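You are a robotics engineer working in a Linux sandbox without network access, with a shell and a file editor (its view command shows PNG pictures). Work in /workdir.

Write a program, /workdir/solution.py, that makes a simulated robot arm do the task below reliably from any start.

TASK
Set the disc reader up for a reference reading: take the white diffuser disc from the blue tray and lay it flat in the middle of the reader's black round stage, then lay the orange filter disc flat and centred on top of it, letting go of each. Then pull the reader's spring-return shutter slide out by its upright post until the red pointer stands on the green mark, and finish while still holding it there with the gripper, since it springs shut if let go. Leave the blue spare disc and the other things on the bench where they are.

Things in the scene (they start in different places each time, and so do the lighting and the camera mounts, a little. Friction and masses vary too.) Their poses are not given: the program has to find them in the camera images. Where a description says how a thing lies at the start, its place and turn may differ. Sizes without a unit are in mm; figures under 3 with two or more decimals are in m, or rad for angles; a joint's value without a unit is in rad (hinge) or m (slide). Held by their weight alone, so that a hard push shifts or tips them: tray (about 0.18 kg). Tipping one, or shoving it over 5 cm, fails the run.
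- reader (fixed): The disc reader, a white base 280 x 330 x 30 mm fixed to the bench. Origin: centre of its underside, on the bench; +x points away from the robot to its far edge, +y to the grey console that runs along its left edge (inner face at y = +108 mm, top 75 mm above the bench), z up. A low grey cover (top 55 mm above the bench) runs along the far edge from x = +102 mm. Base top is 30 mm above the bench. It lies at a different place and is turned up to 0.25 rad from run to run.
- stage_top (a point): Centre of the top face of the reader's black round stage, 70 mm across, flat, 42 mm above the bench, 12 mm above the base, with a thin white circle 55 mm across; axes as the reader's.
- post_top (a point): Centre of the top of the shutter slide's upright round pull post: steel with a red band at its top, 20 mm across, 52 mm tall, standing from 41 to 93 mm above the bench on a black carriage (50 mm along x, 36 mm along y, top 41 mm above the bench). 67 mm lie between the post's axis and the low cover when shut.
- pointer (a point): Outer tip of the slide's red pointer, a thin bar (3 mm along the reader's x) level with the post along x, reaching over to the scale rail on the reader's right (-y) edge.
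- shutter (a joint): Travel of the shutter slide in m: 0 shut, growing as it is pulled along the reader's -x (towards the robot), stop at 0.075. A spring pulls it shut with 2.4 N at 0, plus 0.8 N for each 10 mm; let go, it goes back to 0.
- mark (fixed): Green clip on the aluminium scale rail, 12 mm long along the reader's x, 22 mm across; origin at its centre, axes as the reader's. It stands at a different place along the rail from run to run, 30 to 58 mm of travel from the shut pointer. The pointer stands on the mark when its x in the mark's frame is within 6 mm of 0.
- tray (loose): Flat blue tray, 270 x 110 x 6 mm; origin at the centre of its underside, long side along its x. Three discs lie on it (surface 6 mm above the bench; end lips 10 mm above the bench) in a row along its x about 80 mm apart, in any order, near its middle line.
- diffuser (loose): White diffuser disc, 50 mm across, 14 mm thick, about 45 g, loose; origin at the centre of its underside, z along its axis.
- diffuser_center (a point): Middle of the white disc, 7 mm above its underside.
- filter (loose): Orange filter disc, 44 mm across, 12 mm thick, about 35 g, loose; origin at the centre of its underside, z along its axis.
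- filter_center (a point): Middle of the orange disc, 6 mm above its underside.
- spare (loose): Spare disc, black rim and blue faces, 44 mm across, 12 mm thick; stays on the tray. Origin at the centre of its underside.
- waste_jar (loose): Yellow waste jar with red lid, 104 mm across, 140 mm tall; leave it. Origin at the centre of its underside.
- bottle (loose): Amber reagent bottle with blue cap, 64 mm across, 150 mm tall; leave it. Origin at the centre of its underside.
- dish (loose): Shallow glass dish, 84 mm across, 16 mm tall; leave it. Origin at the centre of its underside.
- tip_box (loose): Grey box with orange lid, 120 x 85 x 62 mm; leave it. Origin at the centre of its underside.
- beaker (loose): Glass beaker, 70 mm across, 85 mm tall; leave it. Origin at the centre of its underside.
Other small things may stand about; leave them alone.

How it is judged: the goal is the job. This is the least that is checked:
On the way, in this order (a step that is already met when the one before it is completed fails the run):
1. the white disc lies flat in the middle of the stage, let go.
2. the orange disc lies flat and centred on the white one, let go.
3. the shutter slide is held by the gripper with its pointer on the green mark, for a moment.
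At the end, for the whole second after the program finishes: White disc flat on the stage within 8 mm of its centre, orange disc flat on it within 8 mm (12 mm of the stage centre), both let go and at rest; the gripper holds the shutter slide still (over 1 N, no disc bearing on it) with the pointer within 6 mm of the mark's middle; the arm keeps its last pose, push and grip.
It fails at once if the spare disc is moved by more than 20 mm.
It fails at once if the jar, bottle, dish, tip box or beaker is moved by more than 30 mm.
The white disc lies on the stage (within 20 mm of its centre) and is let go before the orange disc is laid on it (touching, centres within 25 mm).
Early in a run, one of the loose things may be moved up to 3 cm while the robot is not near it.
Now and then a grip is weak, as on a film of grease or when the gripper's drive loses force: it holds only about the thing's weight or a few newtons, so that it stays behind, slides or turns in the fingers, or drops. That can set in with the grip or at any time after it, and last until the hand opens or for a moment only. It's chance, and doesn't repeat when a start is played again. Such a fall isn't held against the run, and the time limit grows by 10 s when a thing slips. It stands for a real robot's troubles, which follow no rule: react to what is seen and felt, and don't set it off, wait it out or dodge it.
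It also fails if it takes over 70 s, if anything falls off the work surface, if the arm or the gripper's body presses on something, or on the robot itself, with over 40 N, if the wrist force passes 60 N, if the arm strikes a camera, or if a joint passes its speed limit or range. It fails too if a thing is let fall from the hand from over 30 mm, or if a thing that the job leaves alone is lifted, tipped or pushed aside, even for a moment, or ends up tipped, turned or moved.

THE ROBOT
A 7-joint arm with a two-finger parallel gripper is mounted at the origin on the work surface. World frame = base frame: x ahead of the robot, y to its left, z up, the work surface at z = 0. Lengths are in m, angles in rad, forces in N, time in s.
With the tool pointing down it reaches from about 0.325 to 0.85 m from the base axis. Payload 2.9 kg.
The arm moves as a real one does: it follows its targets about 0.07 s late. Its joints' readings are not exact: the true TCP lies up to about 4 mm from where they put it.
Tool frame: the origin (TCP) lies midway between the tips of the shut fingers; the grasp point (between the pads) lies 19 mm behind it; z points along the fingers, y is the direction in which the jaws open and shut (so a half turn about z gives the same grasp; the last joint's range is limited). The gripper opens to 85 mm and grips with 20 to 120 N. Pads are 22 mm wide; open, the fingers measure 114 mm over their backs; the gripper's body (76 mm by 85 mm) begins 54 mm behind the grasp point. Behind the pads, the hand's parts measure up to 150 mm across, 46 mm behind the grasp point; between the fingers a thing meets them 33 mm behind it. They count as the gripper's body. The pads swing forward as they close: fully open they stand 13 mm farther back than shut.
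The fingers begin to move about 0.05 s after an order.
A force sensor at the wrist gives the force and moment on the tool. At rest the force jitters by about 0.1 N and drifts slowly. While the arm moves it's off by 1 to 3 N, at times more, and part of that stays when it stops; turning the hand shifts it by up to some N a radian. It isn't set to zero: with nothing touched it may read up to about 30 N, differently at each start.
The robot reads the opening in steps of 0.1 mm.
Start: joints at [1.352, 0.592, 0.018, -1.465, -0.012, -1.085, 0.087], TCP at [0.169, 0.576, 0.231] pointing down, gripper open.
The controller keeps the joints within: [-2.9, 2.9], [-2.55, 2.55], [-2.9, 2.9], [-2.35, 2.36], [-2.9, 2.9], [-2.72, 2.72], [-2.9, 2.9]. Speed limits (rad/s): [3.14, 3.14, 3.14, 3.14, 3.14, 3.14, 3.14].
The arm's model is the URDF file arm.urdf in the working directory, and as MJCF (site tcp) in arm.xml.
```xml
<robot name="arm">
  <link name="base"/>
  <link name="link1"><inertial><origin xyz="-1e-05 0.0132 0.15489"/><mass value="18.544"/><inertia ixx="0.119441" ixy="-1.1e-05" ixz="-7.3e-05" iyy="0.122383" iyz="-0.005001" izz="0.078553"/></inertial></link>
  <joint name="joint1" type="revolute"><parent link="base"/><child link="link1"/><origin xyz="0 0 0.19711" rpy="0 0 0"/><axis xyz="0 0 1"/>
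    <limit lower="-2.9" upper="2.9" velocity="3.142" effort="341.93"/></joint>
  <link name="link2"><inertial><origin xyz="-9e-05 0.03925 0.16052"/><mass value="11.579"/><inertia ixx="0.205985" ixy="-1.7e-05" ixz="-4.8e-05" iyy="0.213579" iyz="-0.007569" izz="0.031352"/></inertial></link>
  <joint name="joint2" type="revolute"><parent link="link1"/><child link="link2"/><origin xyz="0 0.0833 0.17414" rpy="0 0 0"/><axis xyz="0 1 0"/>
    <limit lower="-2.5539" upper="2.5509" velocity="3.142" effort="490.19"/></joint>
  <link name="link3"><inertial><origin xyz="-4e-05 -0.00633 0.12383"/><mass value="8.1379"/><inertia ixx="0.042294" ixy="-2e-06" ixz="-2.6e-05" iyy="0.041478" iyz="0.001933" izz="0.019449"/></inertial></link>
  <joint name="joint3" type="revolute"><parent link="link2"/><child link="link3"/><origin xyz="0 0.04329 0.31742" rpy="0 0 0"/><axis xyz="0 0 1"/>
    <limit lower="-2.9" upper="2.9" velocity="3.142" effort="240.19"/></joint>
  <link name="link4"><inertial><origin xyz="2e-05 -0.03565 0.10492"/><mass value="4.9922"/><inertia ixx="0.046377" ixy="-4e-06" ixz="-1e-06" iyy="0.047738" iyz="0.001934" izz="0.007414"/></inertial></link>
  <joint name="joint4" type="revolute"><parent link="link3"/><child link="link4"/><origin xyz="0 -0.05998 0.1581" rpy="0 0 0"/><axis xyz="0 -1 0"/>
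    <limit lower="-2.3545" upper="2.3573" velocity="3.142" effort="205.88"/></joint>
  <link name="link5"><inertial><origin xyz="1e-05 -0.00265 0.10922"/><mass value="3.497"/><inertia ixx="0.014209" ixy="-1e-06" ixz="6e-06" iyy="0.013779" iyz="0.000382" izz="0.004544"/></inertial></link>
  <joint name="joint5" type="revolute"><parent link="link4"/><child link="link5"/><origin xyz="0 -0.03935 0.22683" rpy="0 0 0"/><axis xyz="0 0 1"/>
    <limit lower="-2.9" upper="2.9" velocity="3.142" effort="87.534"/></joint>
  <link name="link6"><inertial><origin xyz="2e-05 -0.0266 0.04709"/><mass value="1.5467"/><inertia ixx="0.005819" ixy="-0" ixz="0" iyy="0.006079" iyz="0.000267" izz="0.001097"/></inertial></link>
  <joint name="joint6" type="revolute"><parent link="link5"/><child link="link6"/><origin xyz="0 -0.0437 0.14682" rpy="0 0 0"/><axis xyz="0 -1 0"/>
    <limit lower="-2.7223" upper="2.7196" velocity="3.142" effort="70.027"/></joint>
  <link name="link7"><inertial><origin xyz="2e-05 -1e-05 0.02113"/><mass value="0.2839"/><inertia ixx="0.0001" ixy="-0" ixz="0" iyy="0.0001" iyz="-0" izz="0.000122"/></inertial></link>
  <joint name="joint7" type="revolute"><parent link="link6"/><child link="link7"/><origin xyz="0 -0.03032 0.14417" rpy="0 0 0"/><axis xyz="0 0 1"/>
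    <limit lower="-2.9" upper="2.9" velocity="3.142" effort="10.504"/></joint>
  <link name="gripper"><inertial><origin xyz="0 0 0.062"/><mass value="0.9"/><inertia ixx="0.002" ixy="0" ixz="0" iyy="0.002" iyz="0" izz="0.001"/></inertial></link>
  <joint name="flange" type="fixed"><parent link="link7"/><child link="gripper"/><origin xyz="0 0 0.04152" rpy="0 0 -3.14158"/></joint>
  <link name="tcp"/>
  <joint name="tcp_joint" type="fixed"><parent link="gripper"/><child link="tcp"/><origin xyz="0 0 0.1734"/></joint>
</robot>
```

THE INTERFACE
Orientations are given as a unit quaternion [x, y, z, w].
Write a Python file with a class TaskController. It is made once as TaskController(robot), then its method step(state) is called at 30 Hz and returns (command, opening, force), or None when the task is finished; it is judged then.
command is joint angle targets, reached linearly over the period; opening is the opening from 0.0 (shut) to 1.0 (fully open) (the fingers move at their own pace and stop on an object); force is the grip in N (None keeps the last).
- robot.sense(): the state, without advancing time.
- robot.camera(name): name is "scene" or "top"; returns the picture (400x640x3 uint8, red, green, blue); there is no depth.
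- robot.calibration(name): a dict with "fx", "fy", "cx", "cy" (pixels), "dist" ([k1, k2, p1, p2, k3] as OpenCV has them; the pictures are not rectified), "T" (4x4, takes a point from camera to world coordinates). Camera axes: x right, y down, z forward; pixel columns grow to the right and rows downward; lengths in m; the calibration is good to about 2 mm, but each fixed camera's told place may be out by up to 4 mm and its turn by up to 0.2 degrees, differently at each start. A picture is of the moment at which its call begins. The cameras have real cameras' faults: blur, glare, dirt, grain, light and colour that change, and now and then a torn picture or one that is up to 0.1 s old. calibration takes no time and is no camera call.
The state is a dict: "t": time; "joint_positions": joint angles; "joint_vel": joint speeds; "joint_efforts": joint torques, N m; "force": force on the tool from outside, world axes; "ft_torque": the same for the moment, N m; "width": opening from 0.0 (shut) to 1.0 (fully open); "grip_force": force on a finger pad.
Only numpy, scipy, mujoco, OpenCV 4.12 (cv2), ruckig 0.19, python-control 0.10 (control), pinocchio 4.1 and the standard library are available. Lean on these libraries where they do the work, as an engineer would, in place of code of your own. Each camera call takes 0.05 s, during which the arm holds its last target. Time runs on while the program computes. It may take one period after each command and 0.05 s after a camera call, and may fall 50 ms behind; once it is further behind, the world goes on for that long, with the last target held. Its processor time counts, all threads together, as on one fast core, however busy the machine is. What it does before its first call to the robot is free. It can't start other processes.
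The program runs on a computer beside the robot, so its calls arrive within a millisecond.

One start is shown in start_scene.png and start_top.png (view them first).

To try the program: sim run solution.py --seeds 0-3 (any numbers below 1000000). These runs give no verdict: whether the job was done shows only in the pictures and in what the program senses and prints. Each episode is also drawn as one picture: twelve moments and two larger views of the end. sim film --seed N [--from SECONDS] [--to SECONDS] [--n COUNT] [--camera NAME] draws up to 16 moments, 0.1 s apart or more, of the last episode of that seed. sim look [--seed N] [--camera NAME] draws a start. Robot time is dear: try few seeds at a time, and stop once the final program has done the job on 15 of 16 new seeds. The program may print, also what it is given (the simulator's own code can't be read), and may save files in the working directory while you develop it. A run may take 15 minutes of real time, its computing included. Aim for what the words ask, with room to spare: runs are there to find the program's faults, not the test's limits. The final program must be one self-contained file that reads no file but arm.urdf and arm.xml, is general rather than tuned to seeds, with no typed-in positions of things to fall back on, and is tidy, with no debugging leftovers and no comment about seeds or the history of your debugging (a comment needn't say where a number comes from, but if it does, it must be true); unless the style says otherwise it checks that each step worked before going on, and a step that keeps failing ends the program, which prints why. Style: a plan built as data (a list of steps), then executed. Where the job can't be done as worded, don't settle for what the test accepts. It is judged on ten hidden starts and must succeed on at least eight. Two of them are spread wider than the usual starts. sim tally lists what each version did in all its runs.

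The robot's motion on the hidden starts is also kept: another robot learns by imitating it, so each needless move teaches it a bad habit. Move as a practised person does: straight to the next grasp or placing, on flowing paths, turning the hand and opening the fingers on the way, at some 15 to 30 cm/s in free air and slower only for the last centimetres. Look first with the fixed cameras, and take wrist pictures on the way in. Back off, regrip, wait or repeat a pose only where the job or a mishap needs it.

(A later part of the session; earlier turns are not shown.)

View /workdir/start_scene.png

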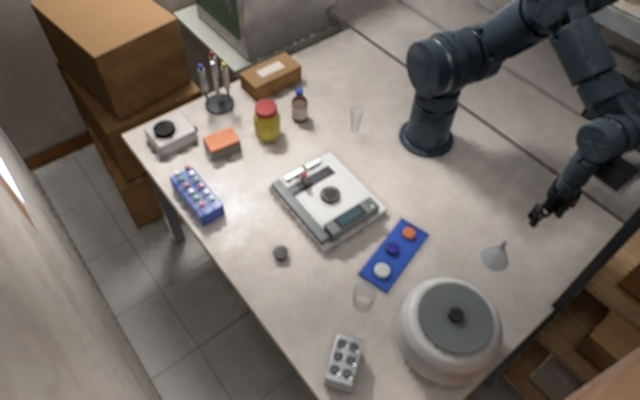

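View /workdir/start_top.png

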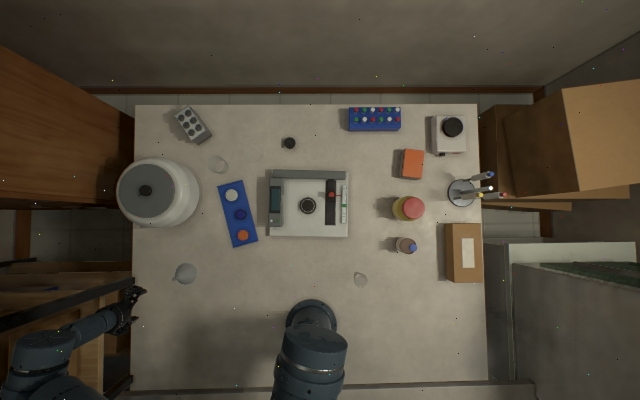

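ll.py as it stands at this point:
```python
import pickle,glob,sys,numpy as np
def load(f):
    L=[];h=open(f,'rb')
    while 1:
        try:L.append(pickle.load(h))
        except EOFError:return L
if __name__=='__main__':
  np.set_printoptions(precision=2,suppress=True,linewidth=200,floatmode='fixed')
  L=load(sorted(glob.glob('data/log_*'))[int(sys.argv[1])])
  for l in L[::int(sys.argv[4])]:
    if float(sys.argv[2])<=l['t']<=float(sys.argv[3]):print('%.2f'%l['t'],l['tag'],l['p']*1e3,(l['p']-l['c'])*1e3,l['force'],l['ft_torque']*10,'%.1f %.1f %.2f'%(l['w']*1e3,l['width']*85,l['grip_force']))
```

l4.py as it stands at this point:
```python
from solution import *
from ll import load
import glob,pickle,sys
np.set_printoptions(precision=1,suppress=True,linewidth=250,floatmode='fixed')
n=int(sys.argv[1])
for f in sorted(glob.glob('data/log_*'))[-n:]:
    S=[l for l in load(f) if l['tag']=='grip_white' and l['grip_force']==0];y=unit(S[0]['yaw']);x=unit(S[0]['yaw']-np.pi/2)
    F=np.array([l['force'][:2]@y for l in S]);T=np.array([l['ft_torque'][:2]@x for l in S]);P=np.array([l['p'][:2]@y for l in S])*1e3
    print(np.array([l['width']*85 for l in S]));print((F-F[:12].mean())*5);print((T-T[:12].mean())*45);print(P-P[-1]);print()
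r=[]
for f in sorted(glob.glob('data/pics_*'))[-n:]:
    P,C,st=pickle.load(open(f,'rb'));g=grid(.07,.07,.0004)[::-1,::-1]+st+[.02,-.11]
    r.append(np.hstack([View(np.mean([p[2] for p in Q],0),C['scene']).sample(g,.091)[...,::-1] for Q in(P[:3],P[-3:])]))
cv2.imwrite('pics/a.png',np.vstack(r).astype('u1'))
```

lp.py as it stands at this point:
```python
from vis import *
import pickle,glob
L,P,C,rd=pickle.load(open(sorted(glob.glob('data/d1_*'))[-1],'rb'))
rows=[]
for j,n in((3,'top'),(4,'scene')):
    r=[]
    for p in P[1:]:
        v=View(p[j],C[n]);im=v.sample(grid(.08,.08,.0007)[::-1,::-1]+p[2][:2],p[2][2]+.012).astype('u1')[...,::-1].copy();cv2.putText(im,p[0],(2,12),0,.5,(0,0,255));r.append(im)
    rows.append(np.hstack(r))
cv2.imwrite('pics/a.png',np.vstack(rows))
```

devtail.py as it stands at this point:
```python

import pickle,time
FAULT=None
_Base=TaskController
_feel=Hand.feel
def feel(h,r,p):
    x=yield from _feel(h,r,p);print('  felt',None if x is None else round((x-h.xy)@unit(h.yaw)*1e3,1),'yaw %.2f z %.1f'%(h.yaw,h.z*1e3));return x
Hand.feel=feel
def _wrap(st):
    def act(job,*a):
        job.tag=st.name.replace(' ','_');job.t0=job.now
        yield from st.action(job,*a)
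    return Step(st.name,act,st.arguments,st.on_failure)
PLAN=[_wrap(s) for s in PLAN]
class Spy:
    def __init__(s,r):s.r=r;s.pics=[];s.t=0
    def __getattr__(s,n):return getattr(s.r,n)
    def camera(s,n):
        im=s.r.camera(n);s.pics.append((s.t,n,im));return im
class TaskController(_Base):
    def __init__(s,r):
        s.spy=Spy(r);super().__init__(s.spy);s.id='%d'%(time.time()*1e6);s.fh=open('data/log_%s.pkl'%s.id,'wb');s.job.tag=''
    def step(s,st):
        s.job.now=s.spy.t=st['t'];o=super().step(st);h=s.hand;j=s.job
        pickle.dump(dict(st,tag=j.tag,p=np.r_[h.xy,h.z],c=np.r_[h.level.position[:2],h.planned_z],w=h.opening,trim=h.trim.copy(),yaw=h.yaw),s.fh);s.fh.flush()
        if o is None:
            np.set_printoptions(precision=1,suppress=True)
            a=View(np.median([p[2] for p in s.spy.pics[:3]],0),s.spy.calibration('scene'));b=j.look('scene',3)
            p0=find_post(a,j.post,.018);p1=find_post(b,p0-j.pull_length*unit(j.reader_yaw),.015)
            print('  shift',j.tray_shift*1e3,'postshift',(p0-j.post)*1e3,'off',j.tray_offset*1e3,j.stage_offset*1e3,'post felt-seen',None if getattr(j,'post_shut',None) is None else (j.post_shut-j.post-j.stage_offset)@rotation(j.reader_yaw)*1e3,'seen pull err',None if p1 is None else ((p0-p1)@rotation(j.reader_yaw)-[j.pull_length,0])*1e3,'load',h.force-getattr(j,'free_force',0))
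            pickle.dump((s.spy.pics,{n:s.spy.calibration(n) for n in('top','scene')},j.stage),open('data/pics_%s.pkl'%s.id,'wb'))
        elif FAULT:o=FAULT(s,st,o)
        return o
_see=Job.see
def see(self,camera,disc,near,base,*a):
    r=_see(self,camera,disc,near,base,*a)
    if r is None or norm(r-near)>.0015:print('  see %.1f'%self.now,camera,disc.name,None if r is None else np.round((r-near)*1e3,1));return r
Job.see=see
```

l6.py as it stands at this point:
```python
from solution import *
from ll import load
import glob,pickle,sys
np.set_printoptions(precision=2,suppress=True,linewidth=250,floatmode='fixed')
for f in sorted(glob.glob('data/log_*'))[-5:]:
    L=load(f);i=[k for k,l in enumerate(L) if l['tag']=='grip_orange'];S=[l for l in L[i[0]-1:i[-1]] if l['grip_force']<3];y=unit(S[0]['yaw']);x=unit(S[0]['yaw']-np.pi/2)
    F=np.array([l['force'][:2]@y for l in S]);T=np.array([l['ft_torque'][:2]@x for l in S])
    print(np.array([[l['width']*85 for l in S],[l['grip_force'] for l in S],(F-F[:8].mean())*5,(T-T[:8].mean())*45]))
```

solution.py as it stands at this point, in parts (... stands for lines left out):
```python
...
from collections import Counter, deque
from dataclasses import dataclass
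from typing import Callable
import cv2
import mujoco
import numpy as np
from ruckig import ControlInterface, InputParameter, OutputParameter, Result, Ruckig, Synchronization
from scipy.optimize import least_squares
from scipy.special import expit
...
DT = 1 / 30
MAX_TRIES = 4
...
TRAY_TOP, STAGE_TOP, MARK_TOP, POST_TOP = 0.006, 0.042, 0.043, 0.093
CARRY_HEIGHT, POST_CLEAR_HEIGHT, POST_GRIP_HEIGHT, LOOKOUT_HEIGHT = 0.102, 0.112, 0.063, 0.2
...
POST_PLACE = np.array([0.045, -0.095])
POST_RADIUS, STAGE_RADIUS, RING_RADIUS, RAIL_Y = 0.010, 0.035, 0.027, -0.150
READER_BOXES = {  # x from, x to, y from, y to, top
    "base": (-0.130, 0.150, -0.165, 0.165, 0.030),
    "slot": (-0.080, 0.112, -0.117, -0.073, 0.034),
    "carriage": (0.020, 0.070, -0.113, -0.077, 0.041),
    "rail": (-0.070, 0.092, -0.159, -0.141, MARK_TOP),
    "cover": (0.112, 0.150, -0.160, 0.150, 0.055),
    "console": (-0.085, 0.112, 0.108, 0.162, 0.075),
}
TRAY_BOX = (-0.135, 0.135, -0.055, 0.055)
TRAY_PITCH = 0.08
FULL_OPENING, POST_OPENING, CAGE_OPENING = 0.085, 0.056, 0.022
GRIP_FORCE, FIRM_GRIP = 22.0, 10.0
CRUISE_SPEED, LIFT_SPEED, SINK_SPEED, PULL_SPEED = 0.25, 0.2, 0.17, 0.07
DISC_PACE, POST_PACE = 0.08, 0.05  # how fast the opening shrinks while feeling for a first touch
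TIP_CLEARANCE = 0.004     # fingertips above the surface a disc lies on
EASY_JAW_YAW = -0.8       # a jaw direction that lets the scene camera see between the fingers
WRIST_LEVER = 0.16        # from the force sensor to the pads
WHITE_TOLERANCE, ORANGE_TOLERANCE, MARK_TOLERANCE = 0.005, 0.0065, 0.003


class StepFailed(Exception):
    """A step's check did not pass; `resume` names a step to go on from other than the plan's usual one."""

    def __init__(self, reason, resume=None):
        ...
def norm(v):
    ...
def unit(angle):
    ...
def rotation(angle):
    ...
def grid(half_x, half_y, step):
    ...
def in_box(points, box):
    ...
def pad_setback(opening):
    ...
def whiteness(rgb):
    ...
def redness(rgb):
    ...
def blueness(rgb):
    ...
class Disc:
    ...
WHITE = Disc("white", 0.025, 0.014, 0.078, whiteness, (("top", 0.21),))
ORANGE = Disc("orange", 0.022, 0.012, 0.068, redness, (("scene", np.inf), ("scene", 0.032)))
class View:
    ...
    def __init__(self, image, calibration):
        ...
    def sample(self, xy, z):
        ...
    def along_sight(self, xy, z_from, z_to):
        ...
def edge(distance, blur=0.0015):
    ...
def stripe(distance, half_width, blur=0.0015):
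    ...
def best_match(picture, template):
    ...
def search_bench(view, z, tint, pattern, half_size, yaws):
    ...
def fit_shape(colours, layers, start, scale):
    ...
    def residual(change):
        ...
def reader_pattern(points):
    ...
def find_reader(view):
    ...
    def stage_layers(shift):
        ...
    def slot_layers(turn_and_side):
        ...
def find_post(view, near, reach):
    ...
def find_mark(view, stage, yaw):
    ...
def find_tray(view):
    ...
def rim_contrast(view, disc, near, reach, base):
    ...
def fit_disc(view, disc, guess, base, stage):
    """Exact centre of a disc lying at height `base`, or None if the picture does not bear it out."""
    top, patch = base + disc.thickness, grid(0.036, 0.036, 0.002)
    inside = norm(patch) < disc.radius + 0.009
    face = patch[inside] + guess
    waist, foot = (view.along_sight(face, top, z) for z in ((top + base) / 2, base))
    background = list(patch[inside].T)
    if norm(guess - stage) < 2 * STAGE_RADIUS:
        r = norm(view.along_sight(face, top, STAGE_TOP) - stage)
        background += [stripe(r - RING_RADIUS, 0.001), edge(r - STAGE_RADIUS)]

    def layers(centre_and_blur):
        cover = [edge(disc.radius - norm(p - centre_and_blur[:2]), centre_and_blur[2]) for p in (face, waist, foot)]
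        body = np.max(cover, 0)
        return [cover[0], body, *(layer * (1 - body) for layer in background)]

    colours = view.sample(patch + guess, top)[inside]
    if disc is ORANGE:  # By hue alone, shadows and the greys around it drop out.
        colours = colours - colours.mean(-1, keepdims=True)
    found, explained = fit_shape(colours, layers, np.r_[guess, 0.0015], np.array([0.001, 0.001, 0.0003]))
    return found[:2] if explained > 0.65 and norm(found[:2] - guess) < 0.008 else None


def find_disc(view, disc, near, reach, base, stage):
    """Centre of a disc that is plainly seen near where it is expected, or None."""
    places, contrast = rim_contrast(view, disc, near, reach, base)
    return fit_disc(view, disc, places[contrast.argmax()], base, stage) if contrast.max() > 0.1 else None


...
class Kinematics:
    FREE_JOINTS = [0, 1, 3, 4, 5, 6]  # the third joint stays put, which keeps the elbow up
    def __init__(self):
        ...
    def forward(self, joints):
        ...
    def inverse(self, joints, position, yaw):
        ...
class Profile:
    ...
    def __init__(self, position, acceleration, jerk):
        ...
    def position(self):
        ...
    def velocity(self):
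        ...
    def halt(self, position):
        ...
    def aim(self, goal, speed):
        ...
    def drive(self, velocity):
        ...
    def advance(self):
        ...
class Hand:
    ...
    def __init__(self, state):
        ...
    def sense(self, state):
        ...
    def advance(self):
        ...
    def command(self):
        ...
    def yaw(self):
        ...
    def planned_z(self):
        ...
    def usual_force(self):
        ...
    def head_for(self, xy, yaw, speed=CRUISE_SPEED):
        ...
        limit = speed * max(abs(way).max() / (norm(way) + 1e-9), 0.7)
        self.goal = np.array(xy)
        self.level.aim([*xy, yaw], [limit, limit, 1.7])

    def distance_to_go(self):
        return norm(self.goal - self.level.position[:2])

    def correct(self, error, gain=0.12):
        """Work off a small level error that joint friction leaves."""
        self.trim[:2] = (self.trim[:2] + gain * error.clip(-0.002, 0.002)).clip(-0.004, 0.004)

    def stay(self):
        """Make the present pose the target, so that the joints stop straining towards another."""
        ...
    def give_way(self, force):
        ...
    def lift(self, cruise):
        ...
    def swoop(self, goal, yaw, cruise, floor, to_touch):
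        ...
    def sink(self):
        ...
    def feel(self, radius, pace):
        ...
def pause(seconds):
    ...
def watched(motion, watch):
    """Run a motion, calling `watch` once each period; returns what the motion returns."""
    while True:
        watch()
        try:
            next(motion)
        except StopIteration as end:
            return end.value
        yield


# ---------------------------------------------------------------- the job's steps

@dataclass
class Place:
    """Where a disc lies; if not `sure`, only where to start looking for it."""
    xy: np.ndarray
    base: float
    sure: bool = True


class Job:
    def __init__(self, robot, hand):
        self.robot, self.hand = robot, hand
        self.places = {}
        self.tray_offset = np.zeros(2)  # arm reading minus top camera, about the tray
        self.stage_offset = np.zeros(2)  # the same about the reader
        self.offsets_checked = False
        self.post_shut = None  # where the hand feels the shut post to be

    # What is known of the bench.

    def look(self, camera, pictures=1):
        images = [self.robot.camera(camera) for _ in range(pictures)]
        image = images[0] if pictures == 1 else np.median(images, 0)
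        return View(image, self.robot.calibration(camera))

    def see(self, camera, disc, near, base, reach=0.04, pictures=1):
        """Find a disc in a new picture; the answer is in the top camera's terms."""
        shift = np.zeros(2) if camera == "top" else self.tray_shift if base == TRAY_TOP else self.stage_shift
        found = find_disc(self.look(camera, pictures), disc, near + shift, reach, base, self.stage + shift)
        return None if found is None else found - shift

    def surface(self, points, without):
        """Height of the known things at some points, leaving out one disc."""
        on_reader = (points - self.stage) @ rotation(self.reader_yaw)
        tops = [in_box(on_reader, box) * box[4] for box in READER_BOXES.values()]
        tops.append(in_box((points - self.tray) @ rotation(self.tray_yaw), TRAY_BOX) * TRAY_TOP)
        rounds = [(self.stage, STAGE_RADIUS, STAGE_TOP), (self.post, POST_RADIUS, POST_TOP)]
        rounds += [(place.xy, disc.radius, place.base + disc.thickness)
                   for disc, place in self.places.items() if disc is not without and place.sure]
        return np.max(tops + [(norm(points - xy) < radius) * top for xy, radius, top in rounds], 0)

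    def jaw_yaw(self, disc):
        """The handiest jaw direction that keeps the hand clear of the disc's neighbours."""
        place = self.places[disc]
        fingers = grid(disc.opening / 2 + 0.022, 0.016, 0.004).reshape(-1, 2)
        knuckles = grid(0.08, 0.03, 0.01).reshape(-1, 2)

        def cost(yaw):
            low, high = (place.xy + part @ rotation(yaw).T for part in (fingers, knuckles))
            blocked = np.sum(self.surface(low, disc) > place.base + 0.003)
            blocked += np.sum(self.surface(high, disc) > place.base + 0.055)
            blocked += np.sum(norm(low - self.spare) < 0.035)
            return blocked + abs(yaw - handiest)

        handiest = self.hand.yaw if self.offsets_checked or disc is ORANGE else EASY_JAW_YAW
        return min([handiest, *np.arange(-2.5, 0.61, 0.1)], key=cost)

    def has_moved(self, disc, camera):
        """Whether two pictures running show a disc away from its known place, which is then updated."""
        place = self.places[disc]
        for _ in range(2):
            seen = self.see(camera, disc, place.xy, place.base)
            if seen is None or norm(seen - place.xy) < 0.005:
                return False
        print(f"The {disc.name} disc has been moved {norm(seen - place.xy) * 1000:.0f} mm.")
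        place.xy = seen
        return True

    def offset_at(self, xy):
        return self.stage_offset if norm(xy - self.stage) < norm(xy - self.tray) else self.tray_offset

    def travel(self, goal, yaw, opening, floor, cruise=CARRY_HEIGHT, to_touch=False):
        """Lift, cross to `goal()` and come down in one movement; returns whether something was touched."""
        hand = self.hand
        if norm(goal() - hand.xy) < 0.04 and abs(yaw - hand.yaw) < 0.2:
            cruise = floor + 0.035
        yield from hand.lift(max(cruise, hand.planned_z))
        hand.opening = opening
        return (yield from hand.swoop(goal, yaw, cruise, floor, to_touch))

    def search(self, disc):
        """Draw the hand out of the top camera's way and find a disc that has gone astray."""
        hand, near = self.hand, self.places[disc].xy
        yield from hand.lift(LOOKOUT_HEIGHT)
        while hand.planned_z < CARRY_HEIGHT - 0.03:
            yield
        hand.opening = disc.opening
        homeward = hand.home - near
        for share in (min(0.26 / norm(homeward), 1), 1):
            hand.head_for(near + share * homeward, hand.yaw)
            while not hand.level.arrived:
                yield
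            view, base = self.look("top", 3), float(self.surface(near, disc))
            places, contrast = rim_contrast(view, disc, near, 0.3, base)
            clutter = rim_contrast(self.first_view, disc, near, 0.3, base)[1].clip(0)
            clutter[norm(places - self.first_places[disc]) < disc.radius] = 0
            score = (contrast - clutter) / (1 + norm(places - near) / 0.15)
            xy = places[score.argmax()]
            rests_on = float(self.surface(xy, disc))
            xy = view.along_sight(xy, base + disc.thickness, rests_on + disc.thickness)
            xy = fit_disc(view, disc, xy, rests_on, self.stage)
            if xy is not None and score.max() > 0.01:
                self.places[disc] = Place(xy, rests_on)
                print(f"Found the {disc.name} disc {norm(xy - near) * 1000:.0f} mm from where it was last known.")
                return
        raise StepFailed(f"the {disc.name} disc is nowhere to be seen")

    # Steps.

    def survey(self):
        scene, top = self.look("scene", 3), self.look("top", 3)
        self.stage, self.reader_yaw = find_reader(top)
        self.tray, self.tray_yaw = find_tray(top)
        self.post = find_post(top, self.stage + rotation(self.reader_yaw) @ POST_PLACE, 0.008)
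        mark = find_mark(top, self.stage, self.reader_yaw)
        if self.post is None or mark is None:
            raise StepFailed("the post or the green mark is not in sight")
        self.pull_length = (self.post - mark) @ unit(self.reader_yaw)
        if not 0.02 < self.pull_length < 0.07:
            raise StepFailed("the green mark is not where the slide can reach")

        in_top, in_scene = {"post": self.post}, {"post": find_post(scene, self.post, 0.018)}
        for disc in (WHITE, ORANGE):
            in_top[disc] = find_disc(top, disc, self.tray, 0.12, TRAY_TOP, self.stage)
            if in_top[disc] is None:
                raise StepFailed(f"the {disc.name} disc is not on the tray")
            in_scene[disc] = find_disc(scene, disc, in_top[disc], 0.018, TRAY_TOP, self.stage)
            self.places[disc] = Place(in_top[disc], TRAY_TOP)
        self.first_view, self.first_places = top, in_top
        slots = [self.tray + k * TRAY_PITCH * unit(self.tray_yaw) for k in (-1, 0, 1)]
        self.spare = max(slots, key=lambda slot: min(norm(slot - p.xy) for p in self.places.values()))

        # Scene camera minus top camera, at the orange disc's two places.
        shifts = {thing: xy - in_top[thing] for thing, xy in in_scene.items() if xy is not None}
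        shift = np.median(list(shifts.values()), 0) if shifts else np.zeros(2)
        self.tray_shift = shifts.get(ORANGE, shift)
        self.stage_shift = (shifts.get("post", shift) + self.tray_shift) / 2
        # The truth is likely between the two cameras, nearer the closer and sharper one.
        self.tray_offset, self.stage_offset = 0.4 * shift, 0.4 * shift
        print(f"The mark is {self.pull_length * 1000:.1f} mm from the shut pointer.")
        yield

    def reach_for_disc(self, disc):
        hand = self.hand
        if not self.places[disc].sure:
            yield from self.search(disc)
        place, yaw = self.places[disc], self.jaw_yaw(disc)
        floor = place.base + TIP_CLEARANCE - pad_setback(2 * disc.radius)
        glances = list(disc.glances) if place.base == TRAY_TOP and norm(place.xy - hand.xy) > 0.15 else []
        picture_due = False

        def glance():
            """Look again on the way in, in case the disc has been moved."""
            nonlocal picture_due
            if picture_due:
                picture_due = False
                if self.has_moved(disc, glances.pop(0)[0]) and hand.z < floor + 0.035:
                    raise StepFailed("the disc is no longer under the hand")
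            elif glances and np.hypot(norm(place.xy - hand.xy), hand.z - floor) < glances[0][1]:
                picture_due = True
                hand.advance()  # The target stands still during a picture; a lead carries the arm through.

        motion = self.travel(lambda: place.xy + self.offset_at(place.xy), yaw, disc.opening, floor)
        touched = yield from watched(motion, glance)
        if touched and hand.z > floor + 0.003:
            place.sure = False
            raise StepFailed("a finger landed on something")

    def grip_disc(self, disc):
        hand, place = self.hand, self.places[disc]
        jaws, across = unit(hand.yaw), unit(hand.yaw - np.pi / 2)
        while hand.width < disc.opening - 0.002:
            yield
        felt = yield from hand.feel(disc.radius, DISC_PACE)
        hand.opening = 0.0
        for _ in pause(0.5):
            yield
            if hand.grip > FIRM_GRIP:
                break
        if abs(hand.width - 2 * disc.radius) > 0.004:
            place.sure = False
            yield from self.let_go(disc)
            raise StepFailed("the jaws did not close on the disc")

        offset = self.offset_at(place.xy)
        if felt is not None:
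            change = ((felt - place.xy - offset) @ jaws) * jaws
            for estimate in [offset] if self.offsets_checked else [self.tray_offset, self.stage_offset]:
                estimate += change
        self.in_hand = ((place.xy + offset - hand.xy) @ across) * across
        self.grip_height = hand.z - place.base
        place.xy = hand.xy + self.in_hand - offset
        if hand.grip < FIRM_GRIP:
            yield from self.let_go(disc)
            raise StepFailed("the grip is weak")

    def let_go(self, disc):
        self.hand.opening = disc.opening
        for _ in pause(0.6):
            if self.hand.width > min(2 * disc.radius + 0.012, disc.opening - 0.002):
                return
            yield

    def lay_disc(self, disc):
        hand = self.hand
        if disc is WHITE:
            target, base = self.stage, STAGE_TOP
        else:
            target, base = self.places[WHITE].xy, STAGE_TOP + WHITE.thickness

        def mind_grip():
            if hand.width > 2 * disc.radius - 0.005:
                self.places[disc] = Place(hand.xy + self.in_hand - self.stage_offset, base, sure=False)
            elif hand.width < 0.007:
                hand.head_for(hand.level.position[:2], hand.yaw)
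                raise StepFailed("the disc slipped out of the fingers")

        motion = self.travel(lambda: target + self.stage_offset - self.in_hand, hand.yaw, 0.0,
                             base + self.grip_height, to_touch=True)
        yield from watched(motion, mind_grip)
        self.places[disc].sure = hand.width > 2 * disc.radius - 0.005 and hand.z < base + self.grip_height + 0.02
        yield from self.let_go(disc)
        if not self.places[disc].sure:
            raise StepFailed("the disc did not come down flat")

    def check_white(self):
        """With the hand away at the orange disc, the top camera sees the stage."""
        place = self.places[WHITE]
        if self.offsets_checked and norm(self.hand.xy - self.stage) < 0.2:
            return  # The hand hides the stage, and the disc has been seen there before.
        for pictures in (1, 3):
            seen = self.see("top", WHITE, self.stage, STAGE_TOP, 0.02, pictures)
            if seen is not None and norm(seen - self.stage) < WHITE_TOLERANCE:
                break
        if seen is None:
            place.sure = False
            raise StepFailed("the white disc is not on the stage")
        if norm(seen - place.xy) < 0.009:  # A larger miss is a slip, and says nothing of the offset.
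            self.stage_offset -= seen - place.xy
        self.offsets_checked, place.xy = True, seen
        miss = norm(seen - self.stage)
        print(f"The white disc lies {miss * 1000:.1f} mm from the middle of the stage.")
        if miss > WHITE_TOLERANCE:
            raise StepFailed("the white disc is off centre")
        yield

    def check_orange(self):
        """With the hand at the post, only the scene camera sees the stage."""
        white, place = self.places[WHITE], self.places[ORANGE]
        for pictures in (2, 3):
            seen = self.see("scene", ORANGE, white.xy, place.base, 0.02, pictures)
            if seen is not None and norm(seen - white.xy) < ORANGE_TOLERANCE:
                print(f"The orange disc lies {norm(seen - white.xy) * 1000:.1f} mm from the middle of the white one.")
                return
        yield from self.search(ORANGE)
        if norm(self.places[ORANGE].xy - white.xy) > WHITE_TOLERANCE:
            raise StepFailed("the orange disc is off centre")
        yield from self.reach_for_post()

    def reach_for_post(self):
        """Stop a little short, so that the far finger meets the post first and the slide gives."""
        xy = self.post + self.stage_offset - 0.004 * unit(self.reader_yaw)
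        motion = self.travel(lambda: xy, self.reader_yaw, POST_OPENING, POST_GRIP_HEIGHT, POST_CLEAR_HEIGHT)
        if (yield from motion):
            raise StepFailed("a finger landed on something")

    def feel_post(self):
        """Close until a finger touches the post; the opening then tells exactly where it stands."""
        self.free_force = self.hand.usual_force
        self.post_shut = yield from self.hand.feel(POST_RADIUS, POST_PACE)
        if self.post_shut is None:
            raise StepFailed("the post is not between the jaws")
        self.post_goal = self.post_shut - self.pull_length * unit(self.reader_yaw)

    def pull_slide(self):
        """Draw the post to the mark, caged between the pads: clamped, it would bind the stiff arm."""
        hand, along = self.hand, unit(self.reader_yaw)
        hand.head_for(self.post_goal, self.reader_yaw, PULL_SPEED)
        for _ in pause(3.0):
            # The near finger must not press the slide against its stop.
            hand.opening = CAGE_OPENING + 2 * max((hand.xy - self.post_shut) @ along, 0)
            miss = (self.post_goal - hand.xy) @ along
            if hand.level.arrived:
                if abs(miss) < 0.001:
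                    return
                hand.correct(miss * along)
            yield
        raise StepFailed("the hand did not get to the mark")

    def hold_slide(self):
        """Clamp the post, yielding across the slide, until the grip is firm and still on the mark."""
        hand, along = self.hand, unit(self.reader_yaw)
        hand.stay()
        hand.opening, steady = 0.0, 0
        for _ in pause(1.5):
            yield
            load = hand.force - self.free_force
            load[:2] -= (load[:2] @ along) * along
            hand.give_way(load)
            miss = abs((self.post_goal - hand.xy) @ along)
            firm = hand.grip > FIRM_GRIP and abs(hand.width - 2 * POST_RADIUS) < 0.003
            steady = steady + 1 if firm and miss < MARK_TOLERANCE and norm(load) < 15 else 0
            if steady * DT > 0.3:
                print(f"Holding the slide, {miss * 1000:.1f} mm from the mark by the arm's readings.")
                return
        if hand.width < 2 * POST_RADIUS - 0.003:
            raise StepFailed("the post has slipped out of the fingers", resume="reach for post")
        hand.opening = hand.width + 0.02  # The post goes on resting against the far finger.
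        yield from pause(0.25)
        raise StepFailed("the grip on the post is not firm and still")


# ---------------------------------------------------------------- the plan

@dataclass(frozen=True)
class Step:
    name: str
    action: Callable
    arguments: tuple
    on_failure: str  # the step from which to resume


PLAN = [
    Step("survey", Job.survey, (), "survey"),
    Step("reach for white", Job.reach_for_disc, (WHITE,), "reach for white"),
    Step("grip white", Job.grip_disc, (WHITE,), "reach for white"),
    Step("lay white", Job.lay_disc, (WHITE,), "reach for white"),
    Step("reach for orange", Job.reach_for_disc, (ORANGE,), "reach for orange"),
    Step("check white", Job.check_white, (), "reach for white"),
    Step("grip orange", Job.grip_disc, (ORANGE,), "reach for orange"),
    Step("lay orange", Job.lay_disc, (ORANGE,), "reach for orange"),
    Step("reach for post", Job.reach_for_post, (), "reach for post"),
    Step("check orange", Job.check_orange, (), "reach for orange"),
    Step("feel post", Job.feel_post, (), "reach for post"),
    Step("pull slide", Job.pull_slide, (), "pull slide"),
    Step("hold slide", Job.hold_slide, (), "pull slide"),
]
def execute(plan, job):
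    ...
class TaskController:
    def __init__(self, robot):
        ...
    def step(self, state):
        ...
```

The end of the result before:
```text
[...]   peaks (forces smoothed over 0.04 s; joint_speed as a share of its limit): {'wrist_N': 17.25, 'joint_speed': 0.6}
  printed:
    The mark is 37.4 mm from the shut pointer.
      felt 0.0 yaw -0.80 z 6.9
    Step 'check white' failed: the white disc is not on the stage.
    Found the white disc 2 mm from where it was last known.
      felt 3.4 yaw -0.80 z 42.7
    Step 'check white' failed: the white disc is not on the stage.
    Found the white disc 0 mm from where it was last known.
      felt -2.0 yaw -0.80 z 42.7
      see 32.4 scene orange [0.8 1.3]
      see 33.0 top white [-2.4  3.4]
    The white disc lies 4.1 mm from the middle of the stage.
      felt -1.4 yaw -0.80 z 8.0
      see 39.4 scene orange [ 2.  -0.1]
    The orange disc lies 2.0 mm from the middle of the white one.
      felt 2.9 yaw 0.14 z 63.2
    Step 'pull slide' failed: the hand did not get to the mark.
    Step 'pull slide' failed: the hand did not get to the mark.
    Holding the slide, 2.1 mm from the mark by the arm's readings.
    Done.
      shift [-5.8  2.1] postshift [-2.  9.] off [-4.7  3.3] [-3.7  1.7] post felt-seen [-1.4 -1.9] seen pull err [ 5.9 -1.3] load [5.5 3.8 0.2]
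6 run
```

```bash
cd /workdir; sed -i 's/np.round((r-near)\*1e3,1));return r/np.round((r-near)*1e3,1))\n    return r/' devtail.py; tail -6 devtail.py; cat > l7.py <<'E'
import solution
from solution import *
from ll import load
import glob,pickle,sys
np.set_printoptions(precision=2,suppress=True,linewidth=250,floatmode='fixed')
_f=fit_shape
def fs(*a):
    r=_f(*a);print('     q',round(r[1],2),'blur',r[0][-1]*1e3,'moved',(r[0]-a[2])[:2]*1e3);return r
solution.fit_shape=fs
r=[]
for f in sorted(glob.glob('data/pics_*'))[-9:]:
    P,C,st=pickle.load(open(f,'rb'));L=load(f.replace('pics','log'));T=[l['t'] for l in L if l['tag'] in('check_orange','feel_post')]
    if not T:continue
    Q=[p[2] for p in P if p[1]=='scene' and abs(p[0]-T[0])<.5][:2];v=View(np.mean(Q,0),C['scene'])
    pl,c=rim_contrast(v,ORANGE,st,.02,.056);print(L[-1]['t'],c.max(),fit_disc(v,ORANGE,pl[c.argmax()],.056,st));r.append(v.sample(grid(.06,.06,.0006)+st,.068)[::-1,::-1,::-1])
    if L[-1]['t']>45:
        for l in [l for l in L if l['tag']=='pull_slide'][20:120:2]:print(l['t'],(l['p']-l['c'])*1e3,l['trim']*1e3,l['force'])
cv2.imwrite('pics/a.png',np.hstack(r).astype('u1'))
E
python l7.py
```

View /workdir/pics/a.png

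```text
_see=Job.see
def see(self,camera,disc,near,base,*a):
    r=_see(self,camera,disc,near,base,*a)
    if r is None or norm(r-near)>.0015:print('  see %.1f'%self.now,camera,disc.name,None if r is None else np.round((r-near)*1e3,1))
    return r
Job.see=see
     q 1.0 blur 5.7976924848027105 moved [-4.07 -2.08]
17.9 0.33531353 [0.47 0.05]
     q 1.0 blur 6.419682002967329 moved [-1.73 -2.90]
17.6667 0.2857597 [ 0.48 -0.07]
     q 0.99 blur 6.9532719821733515 moved [-0.69 -1.24]
19.875 0.34300008 [ 0.56 -0.14]
     q 0.99 blur 6.51831325146318 moved [-2.45 -1.78]
19.8667 0.29509443 [ 0.62 -0.15]
     q 1.0 blur 6.7295228909818645 moved [-5.48 -5.52]
24.1833 0.28386086 [ 0.52 -0.11]
     q 1.0 blur 6.196226943006423 moved [-1.90 -2.75]
33.6833 0.2699873 [ 0.55 -0.01]
     q 0.91 blur 3.745448940032419 moved [ 1.17 -2.15]
24.05 0.0658721 [ 0.60 -0.14]
     q 0.99 blur 6.576129737510546 moved [-6.39 -1.01]
49.0333 0.2598564 [ 0.49 -0.22]
40.8 [ 1.42 -0.26 -1.12] [-0.01 -1.34  0.00] [ 1.38  1.46 -9.04]
40.8667 [-0.96 -0.73 -0.86] [-0.01 -1.34  0.00] [ 1.27  1.72 -9.78]
40.9333 [-1.45 -0.82 -0.85] [ 0.36 -1.29  0.00] [ 1.81  1.22 -8.82]
41.0 [-1.29 -0.79 -0.84] [ 0.70 -1.24  0.00] [ 1.69  0.86 -8.66]
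41.0667 [-1.31 -0.79 -0.86] [ 1.03 -1.20  0.00] [ 1.94  1.25 -8.24]
41.1333 [-1.30 -0.78 -0.85] [ 1.36 -1.15  0.00] [ 1.78  0.88 -8.54]
41.2 [-1.31 -0.80 -0.85] [ 1.70 -1.11  0.00] [ 1.97  1.23 -8.66]
41.2667 [-1.30 -0.80 -0.85] [ 2.03 -1.06  0.00] [ 1.77  1.03 -8.54]
41.3333 [-1.31 -0.79 -0.85] [ 2.36 -1.01  0.00] [ 1.90  1.10 -8.69]
41.4 [-1.30 -0.79 -0.85] [ 2.69 -0.97  0.00] [ 1.67  0.94 -8.33]
41.4667 [-1.31 -0.79 -0.85] [ 3.03 -0.92  0.00] [ 1.47  0.76 -8.33]
41.5333 [-1.30 -0.79 -0.85] [ 3.36 -0.88  0.00] [ 1.80  1.01 -8.51]
41.6 [-1.30 -0.78 -0.85] [ 3.69 -0.83  0.00] [ 1.80  1.14 -8.31]
41.6667 [-1.30 -0.79 -0.85] [ 4.00 -0.78  0.00] [ 1.76  1.28 -8.37]
41.7333 [-1.31 -0.80 -0.85] [ 4.00 -0.74  0.00] [ 1.41  1.08 -8.22]
41.8 [-1.31 -0.80 -0.86] [ 4.00 -0.69  0.00] [ 1.80  1.07 -8.32]
41.8667 [-1.31 -0.80 -0.85] [ 4.00 -0.65  0.00] [ 1.81  0.86 -8.58]
41.9333 [-1.30 -0.80 -0.85] [ 4.00 -0.60  0.00] [ 1.71  0.79 -8.46]
42.0 [-1.30 -0.79 -0.85] [ 4.00 -0.55  0.00] [ 1.86  1.17 -8.36]
42.0667 [-1.30 -0.79 -0.86] [ 4.00 -0.51  0.00] [ 1.83  0.68 -8.83]
42.1333 [-1.31 -0.80 -0.85] [ 4.00 -0.46  0.00] [ 1.74  1.00 -8.31]
42.2 [-1.31 -0.80 -0.85] [ 4.00 -0.41  0.00] [ 1.67  0.99 -8.56]
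42.2667 [-1.31 -0.79 -0.86] [ 4.00 -0.37  0.00] [ 1.80  1.17 -8.50]
42.3333 [-1.31 -0.80 -0.85] [ 4.00 -0.32  0.00] [ 1.76  1.12 -8.31]
42.4 [-1.30 -0.79 -0.85] [ 4.00 -0.28  0.00] [ 1.63  1.30 -8.41]
42.4667 [-1.30 -0.80 -0.86] [ 4.00 -0.23  0.00] [ 1.84  0.98 -8.40]
42.5333 [-1.30 -0.80 -0.85] [ 4.00 -0.18  0.00] [ 1.61  0.95 -8.74]
42.6 [-1.30 -0.80 -0.85] [ 4.00 -0.14  0.00] [ 1.77  1.00 -8.55]
42.6667 [-1.30 -0.79 -0.85] [ 4.00 -0.09  0.00] [ 1.58  0.90 -8.19]
42.7333 [-1.30 -0.79 -0.85] [ 4.00 -0.05  0.00] [ 1.87  1.15 -8.31]
42.8 [-1.30 -0.79 -0.85] [ 4.00 -0.00  0.00] [ 1.46  1.11 -8.47]
42.8667 [-1.31 -0.78 -0.86] [4.00 0.05 0.00] [ 1.99  1.23 -8.51]
42.9333 [-1.31 -0.78 -0.86] [4.00 0.09 0.00] [ 1.88  1.21 -8.33]
43.0 [-1.31 -0.79 -0.85] [4.00 0.14 0.00] [ 1.66  1.20 -8.45]
43.0667 [-1.31 -0.79 -0.85] [4.00 0.18 0.00] [ 1.74  1.25 -8.50]
43.1333 [-1.31 -0.79 -0.86] [4.00 0.21 0.00] [ 1.57  0.94 -8.74]
43.2 [-1.30 -0.78 -0.85] [4.00 0.25 0.00] [ 1.81  1.12 -8.61]
43.2667 [-1.31 -0.79 -0.86] [4.00 0.30 0.00] [ 1.98  1.06 -8.29]
43.3333 [-1.31 -0.79 -0.86] [4.00 0.35 0.00] [ 1.60  1.00 -8.59]
43.4 [-1.31 -0.79 -0.85] [4.00 0.39 0.00] [ 1.57  0.93 -8.50]
43.4667 [-1.30 -0.78 -0.86] [4.00 0.44 0.00] [ 1.61  1.15 -8.31]
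43.5333 [-1.31 -0.78 -0.86] [4.00 0.48 0.00] [ 1.78  0.99 -8.28]
43.6 [-1.31 -0.78 -0.86] [4.00 0.53 0.00] [ 1.84  1.21 -8.28]
43.6667 [-1.31 -0.78 -0.85] [4.00 0.58 0.00] [ 2.00  1.23 -8.43]
43.7333 [-1.31 -0.78 -0.85] [4.00 0.62 0.00] [ 1.91  1.37 -8.39]
43.8 [-1.30 -0.78 -0.85] [4.00 0.67 0.00] [ 1.75  1.16 -8.62]
43.8667 [-1.31 -0.78 -0.86] [4.00 0.71 0.00] [ 1.92  1.25 -8.52]
43.9333 [-1.30 -0.77 -0.85] [4.00 0.76 0.00] [ 1.92  1.04 -8.27]
44.0 [-1.30 -0.78 -0.86] [4.00 0.81 0.00] [ 1.90  0.90 -8.46]
44.0667 [-1.30 -0.78 -0.85] [4.00 0.85 0.00] [ 1.62  1.07 -8.64]
```

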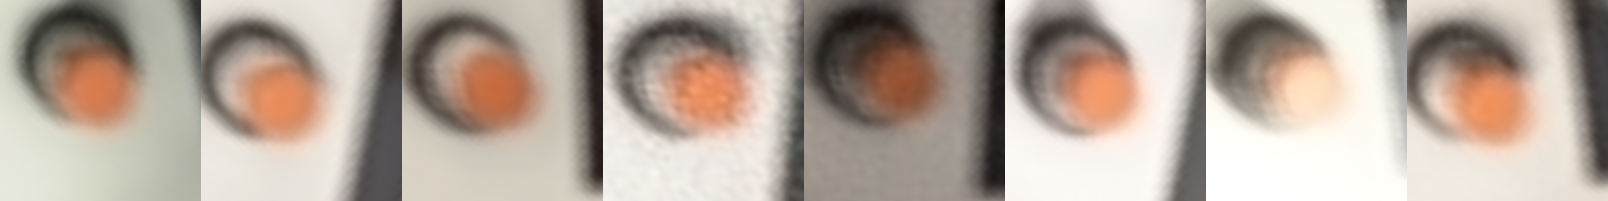

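```bash
cd /workdir; cat edh.py > ed.py; cat >> ed.py <<'E'
R("contrast.max() > 0.1 else","contrast.max() > 0.035 else")
R("norm(found[:2] - guess) < 0.008","norm(found[:2] - guess) < 0.012")
R("0.005, 0.0065, 0.003","0.0055, 0.0065, 0.003")
R(".clip(-0.004, 0.004)",".clip(-limit, limit)");R("error, gain=0.12):","error, limit=0.004):");R("+ gain * error","+ 0.12 * error")
B("        hand.head_for(self.post_goal, self","        raise StepFailed(\"the hand did not get",'''        hand.head_for(self.post_goal + 0.001 * along, self.reader_yaw, PULL_SPEED)  # The arm coasts a little.
        for _ in pause(3.0):
            # The near finger must not press the slide against its stop.
            hand.opening = CAGE_OPENING + 2 * max((hand.xy - self.post_shut) @ along, 0)
            miss = (self.post_goal - hand.xy) @ along
            if not hand.level.arrived:
                hand.trim *= 0.9
            elif -0.001 < miss < 0.002:
                return
            else:
                hand.correct(miss * along, limit=0.01)
            yield
''')
open('solution.py','w').write(s)
E
python ed.py
python - <<'E'
import glob,numpy as np
from ll import load
for f in sorted(glob.glob('data/log_*'))[-6:]:
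    L=load(f);print([(a['tag'],round(b['t']-a['t'],2)) for a,b in zip(L,L[1:]) if b['t']-a['t']>.04][:12])
E
sed -i "s/^def _wrap(st):/def _wrap(st):/; s/        yield from st.action(job,\*a)/        yield from st.action(job,*a)\n        if st.name.startswith('lay'):print('  predicted',np.round((job.places[a[0]].xy-job.stage)*1e3,1))/" devtail.py
cat > fault.py <<'E'

def drop(tag,cond):
    S={'n':0}
    def f(s,st,o):
        if S['n'] or (s.job.tag==tag and cond(s.job,s.hand)):
            S['n']+=1
            if S['n']==1:print('  DROP',st['t'],s.hand.xy-s.job.stage,s.hand.z)
            if S['n']<7:return o[0],.058/.085,o[2]
        return o
    return f
def both(*fs):
    def f(s,st,o):
        for g in fs:o=g(s,st,o)
        return o
    return f
E
(cat solution.py devtail.py fault.py; echo "FAULT=both(drop('lay_white',lambda j,h:norm(h.xy-j.stage)<.11),drop('lay_orange',lambda j,h:h.z>.012))") > devf.py; sim run devf.py --seeds 10-11 | grep -v drawn
```

```text
[('survey', 0.55), ('reach_for_white', 0.08), ('reach_for_orange', 0.08), ('reach_for_orange', 0.08), ('reach_for_white', 0.3), ('reach_for_white', 0.25), ('reach_for_orange', 0.08), ('reach_for_orange', 0.08), ('reach_for_white', 0.23), ('reach_for_white', 0.26), ('reach_for_orange', 0.08), ('reach_for_orange', 0.08)]
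[('survey', 0.6), ('reach_for_white', 0.08), ('reach_for_orange', 0.08), ('reach_for_orange', 0.08), ('check_white', 0.08), ('feel_post', 0.33)]
[('survey', 0.55), ('reach_for_white', 0.08), ('reach_for_orange', 0.08), ('reach_for_orange', 0.08), ('check_white', 0.08), ('check_orange', 0.45), ('check_orange', 0.48)]
[('survey', 0.58), ('reach_for_white', 0.08), ('reach_for_orange', 0.08), ('reach_for_orange', 0.08), ('reach_for_white', 0.28), ('reach_for_white', 0.28), ('reach_for_orange', 0.08), ('reach_for_orange', 0.08), ('reach_for_white', 0.23), ('reach_for_white', 0.24), ('reach_for_orange', 0.08), ('reach_for_orange', 0.08)]
[('survey', 0.45), ('reach_for_white', 0.08), ('reach_for_orange', 0.08), ('reach_for_orange', 0.08), ('check_white', 0.08), ('check_orange', 0.28), ('check_orange', 0.18)]
[('survey', 0.45), ('reach_for_white', 0.08), ('reach_for_orange', 0.08), ('reach_for_orange', 0.08), ('reach_for_white', 0.23), ('reach_for_white', 0.24), ('reach_for_orange', 0.08), ('reach_for_orange', 0.08), ('reach_for_white', 0.23), ('reach_for_white', 0.24), ('reach_for_orange', 0.08), ('reach_for_orange', 0.08)]
seed 10: ran (49.58 s, 0.28 s of it while the program computed)
  peaks (forces smoothed over 0.04 s; joint_speed as a share of its limit): {'wrist_N': 13.19, 'joint_speed': 0.62}
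  printed:
    The mark is 43.1 mm from the shut pointer.
      felt -0.7 yaw -1.20 z 7.2
      DROP 6.0417 [0.01134586 0.10821363] 0.10536694792253609
    Step 'lay white' failed: the disc slipped out of the fingers.
    Found the white disc 39 mm from where it was last known.
      felt 3.4 yaw -0.60 z 30.8
      predicted [2.4 1.3]
      see 16.8 top white [8.3 0.3]
      see 16.8 top white [8.3 0.3]
    The white disc lies 8.3 mm from the middle of the stage.
    Step 'check white' failed: the white disc is off centre.
      felt -0.7 yaw -1.20 z 43.6
      predicted [-2.7  0.4]
    The white disc lies 1.2 mm from the middle of the stage.
      felt -1.4 yaw -1.20 z 8.2
      DROP 26.2417 [-0.10828417  0.46633883] 0.014583681725188674
    Step 'lay orange' failed: the disc slipped out of the fingers.
    Found the orange disc 30 mm from where it was last known.
    The white disc lies 1.2 mm from the middle of the stage.
      felt -1.4 yaw -1.20 z 7.6
      predicted [ 0.3 -1.2]
      see 37.5 scene orange [-7.8 -2.8]
      see 37.5 scene orange [-7.8 -2.7]
    Found the orange disc 9 mm from where it was last known.
    Step 'check orange' failed: the orange disc is off centre.
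      felt 2.7 yaw -0.18 z 58.2
      predicted [-0.7  1.4]
      see 45.8 scene orange [0.6 1.8]
    The orange disc lies 1.9 mm from the middle of the white one.
      felt 4.6 yaw -0.18 z 63.1
    Holding the slide, 0.9 mm from the mark by the arm's readings.
    Done.
      shift [3.8 4. ] postshift [5.5 6. ] off [3.8 2.3] [-0.8  0.5] post felt-seen [1.2 0.1] seen pull err [ 0.5 -2.5] load [ 4.9 -3.4  3.7]
seed 11: ran (31.97 s, 0.3 s of it while the program computed)
  peaks (forces smoothed over 0.04 s; joint_speed as a share of its limit): {'wrist_N': 10.56, 'joint_speed': 0.37}
  printed:
    The mark is 53.7 mm from the shut pointer.
      felt 0.0 yaw -1.10 z 7.4
      DROP 6.3167 [0.00536879 0.10251903] 0.10438960495772112
    Step 'lay white' failed: the disc slipped out of the fingers.
    Found the white disc 41 mm from where it was last known.
      felt 2.0 yaw -0.50 z 30.8
      predicted [0.6 1.7]
      see 16.9 top white [1.8 1.7]
    The white disc lies 2.5 mm from the middle of the stage.
      felt -0.1 yaw -0.50 z 8.4
      DROP 17.65 [0.1031965  0.42250633] 0.012184255830564011
    Step 'lay orange' failed: the disc slipped out of the fingers.
    Found the orange disc 23 mm from where it was last known.
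      see 23.0 top white [2.4 1.7]
    The white disc lies 2.9 mm from the middle of the stage.
      felt 0.1 yaw -0.50 z 7.1
      predicted [1.5 0.9]
    The orange disc lies 0.8 mm from the middle of the white one.
      felt 5.4 yaw -0.23 z 63.1
    Holding the slide, 1.1 mm from the mark by the arm's readings.
    Done.
      shift [ 3.2 -1.4] postshift [ 3.5 -1.5] off [ 3.7 -2. ] [ 1.3 -1.6] post felt-seen [ 1.8 -0.9] seen pull err [ 0.2 -3. ] load [7.3 0.6 1.1]
2 run
```

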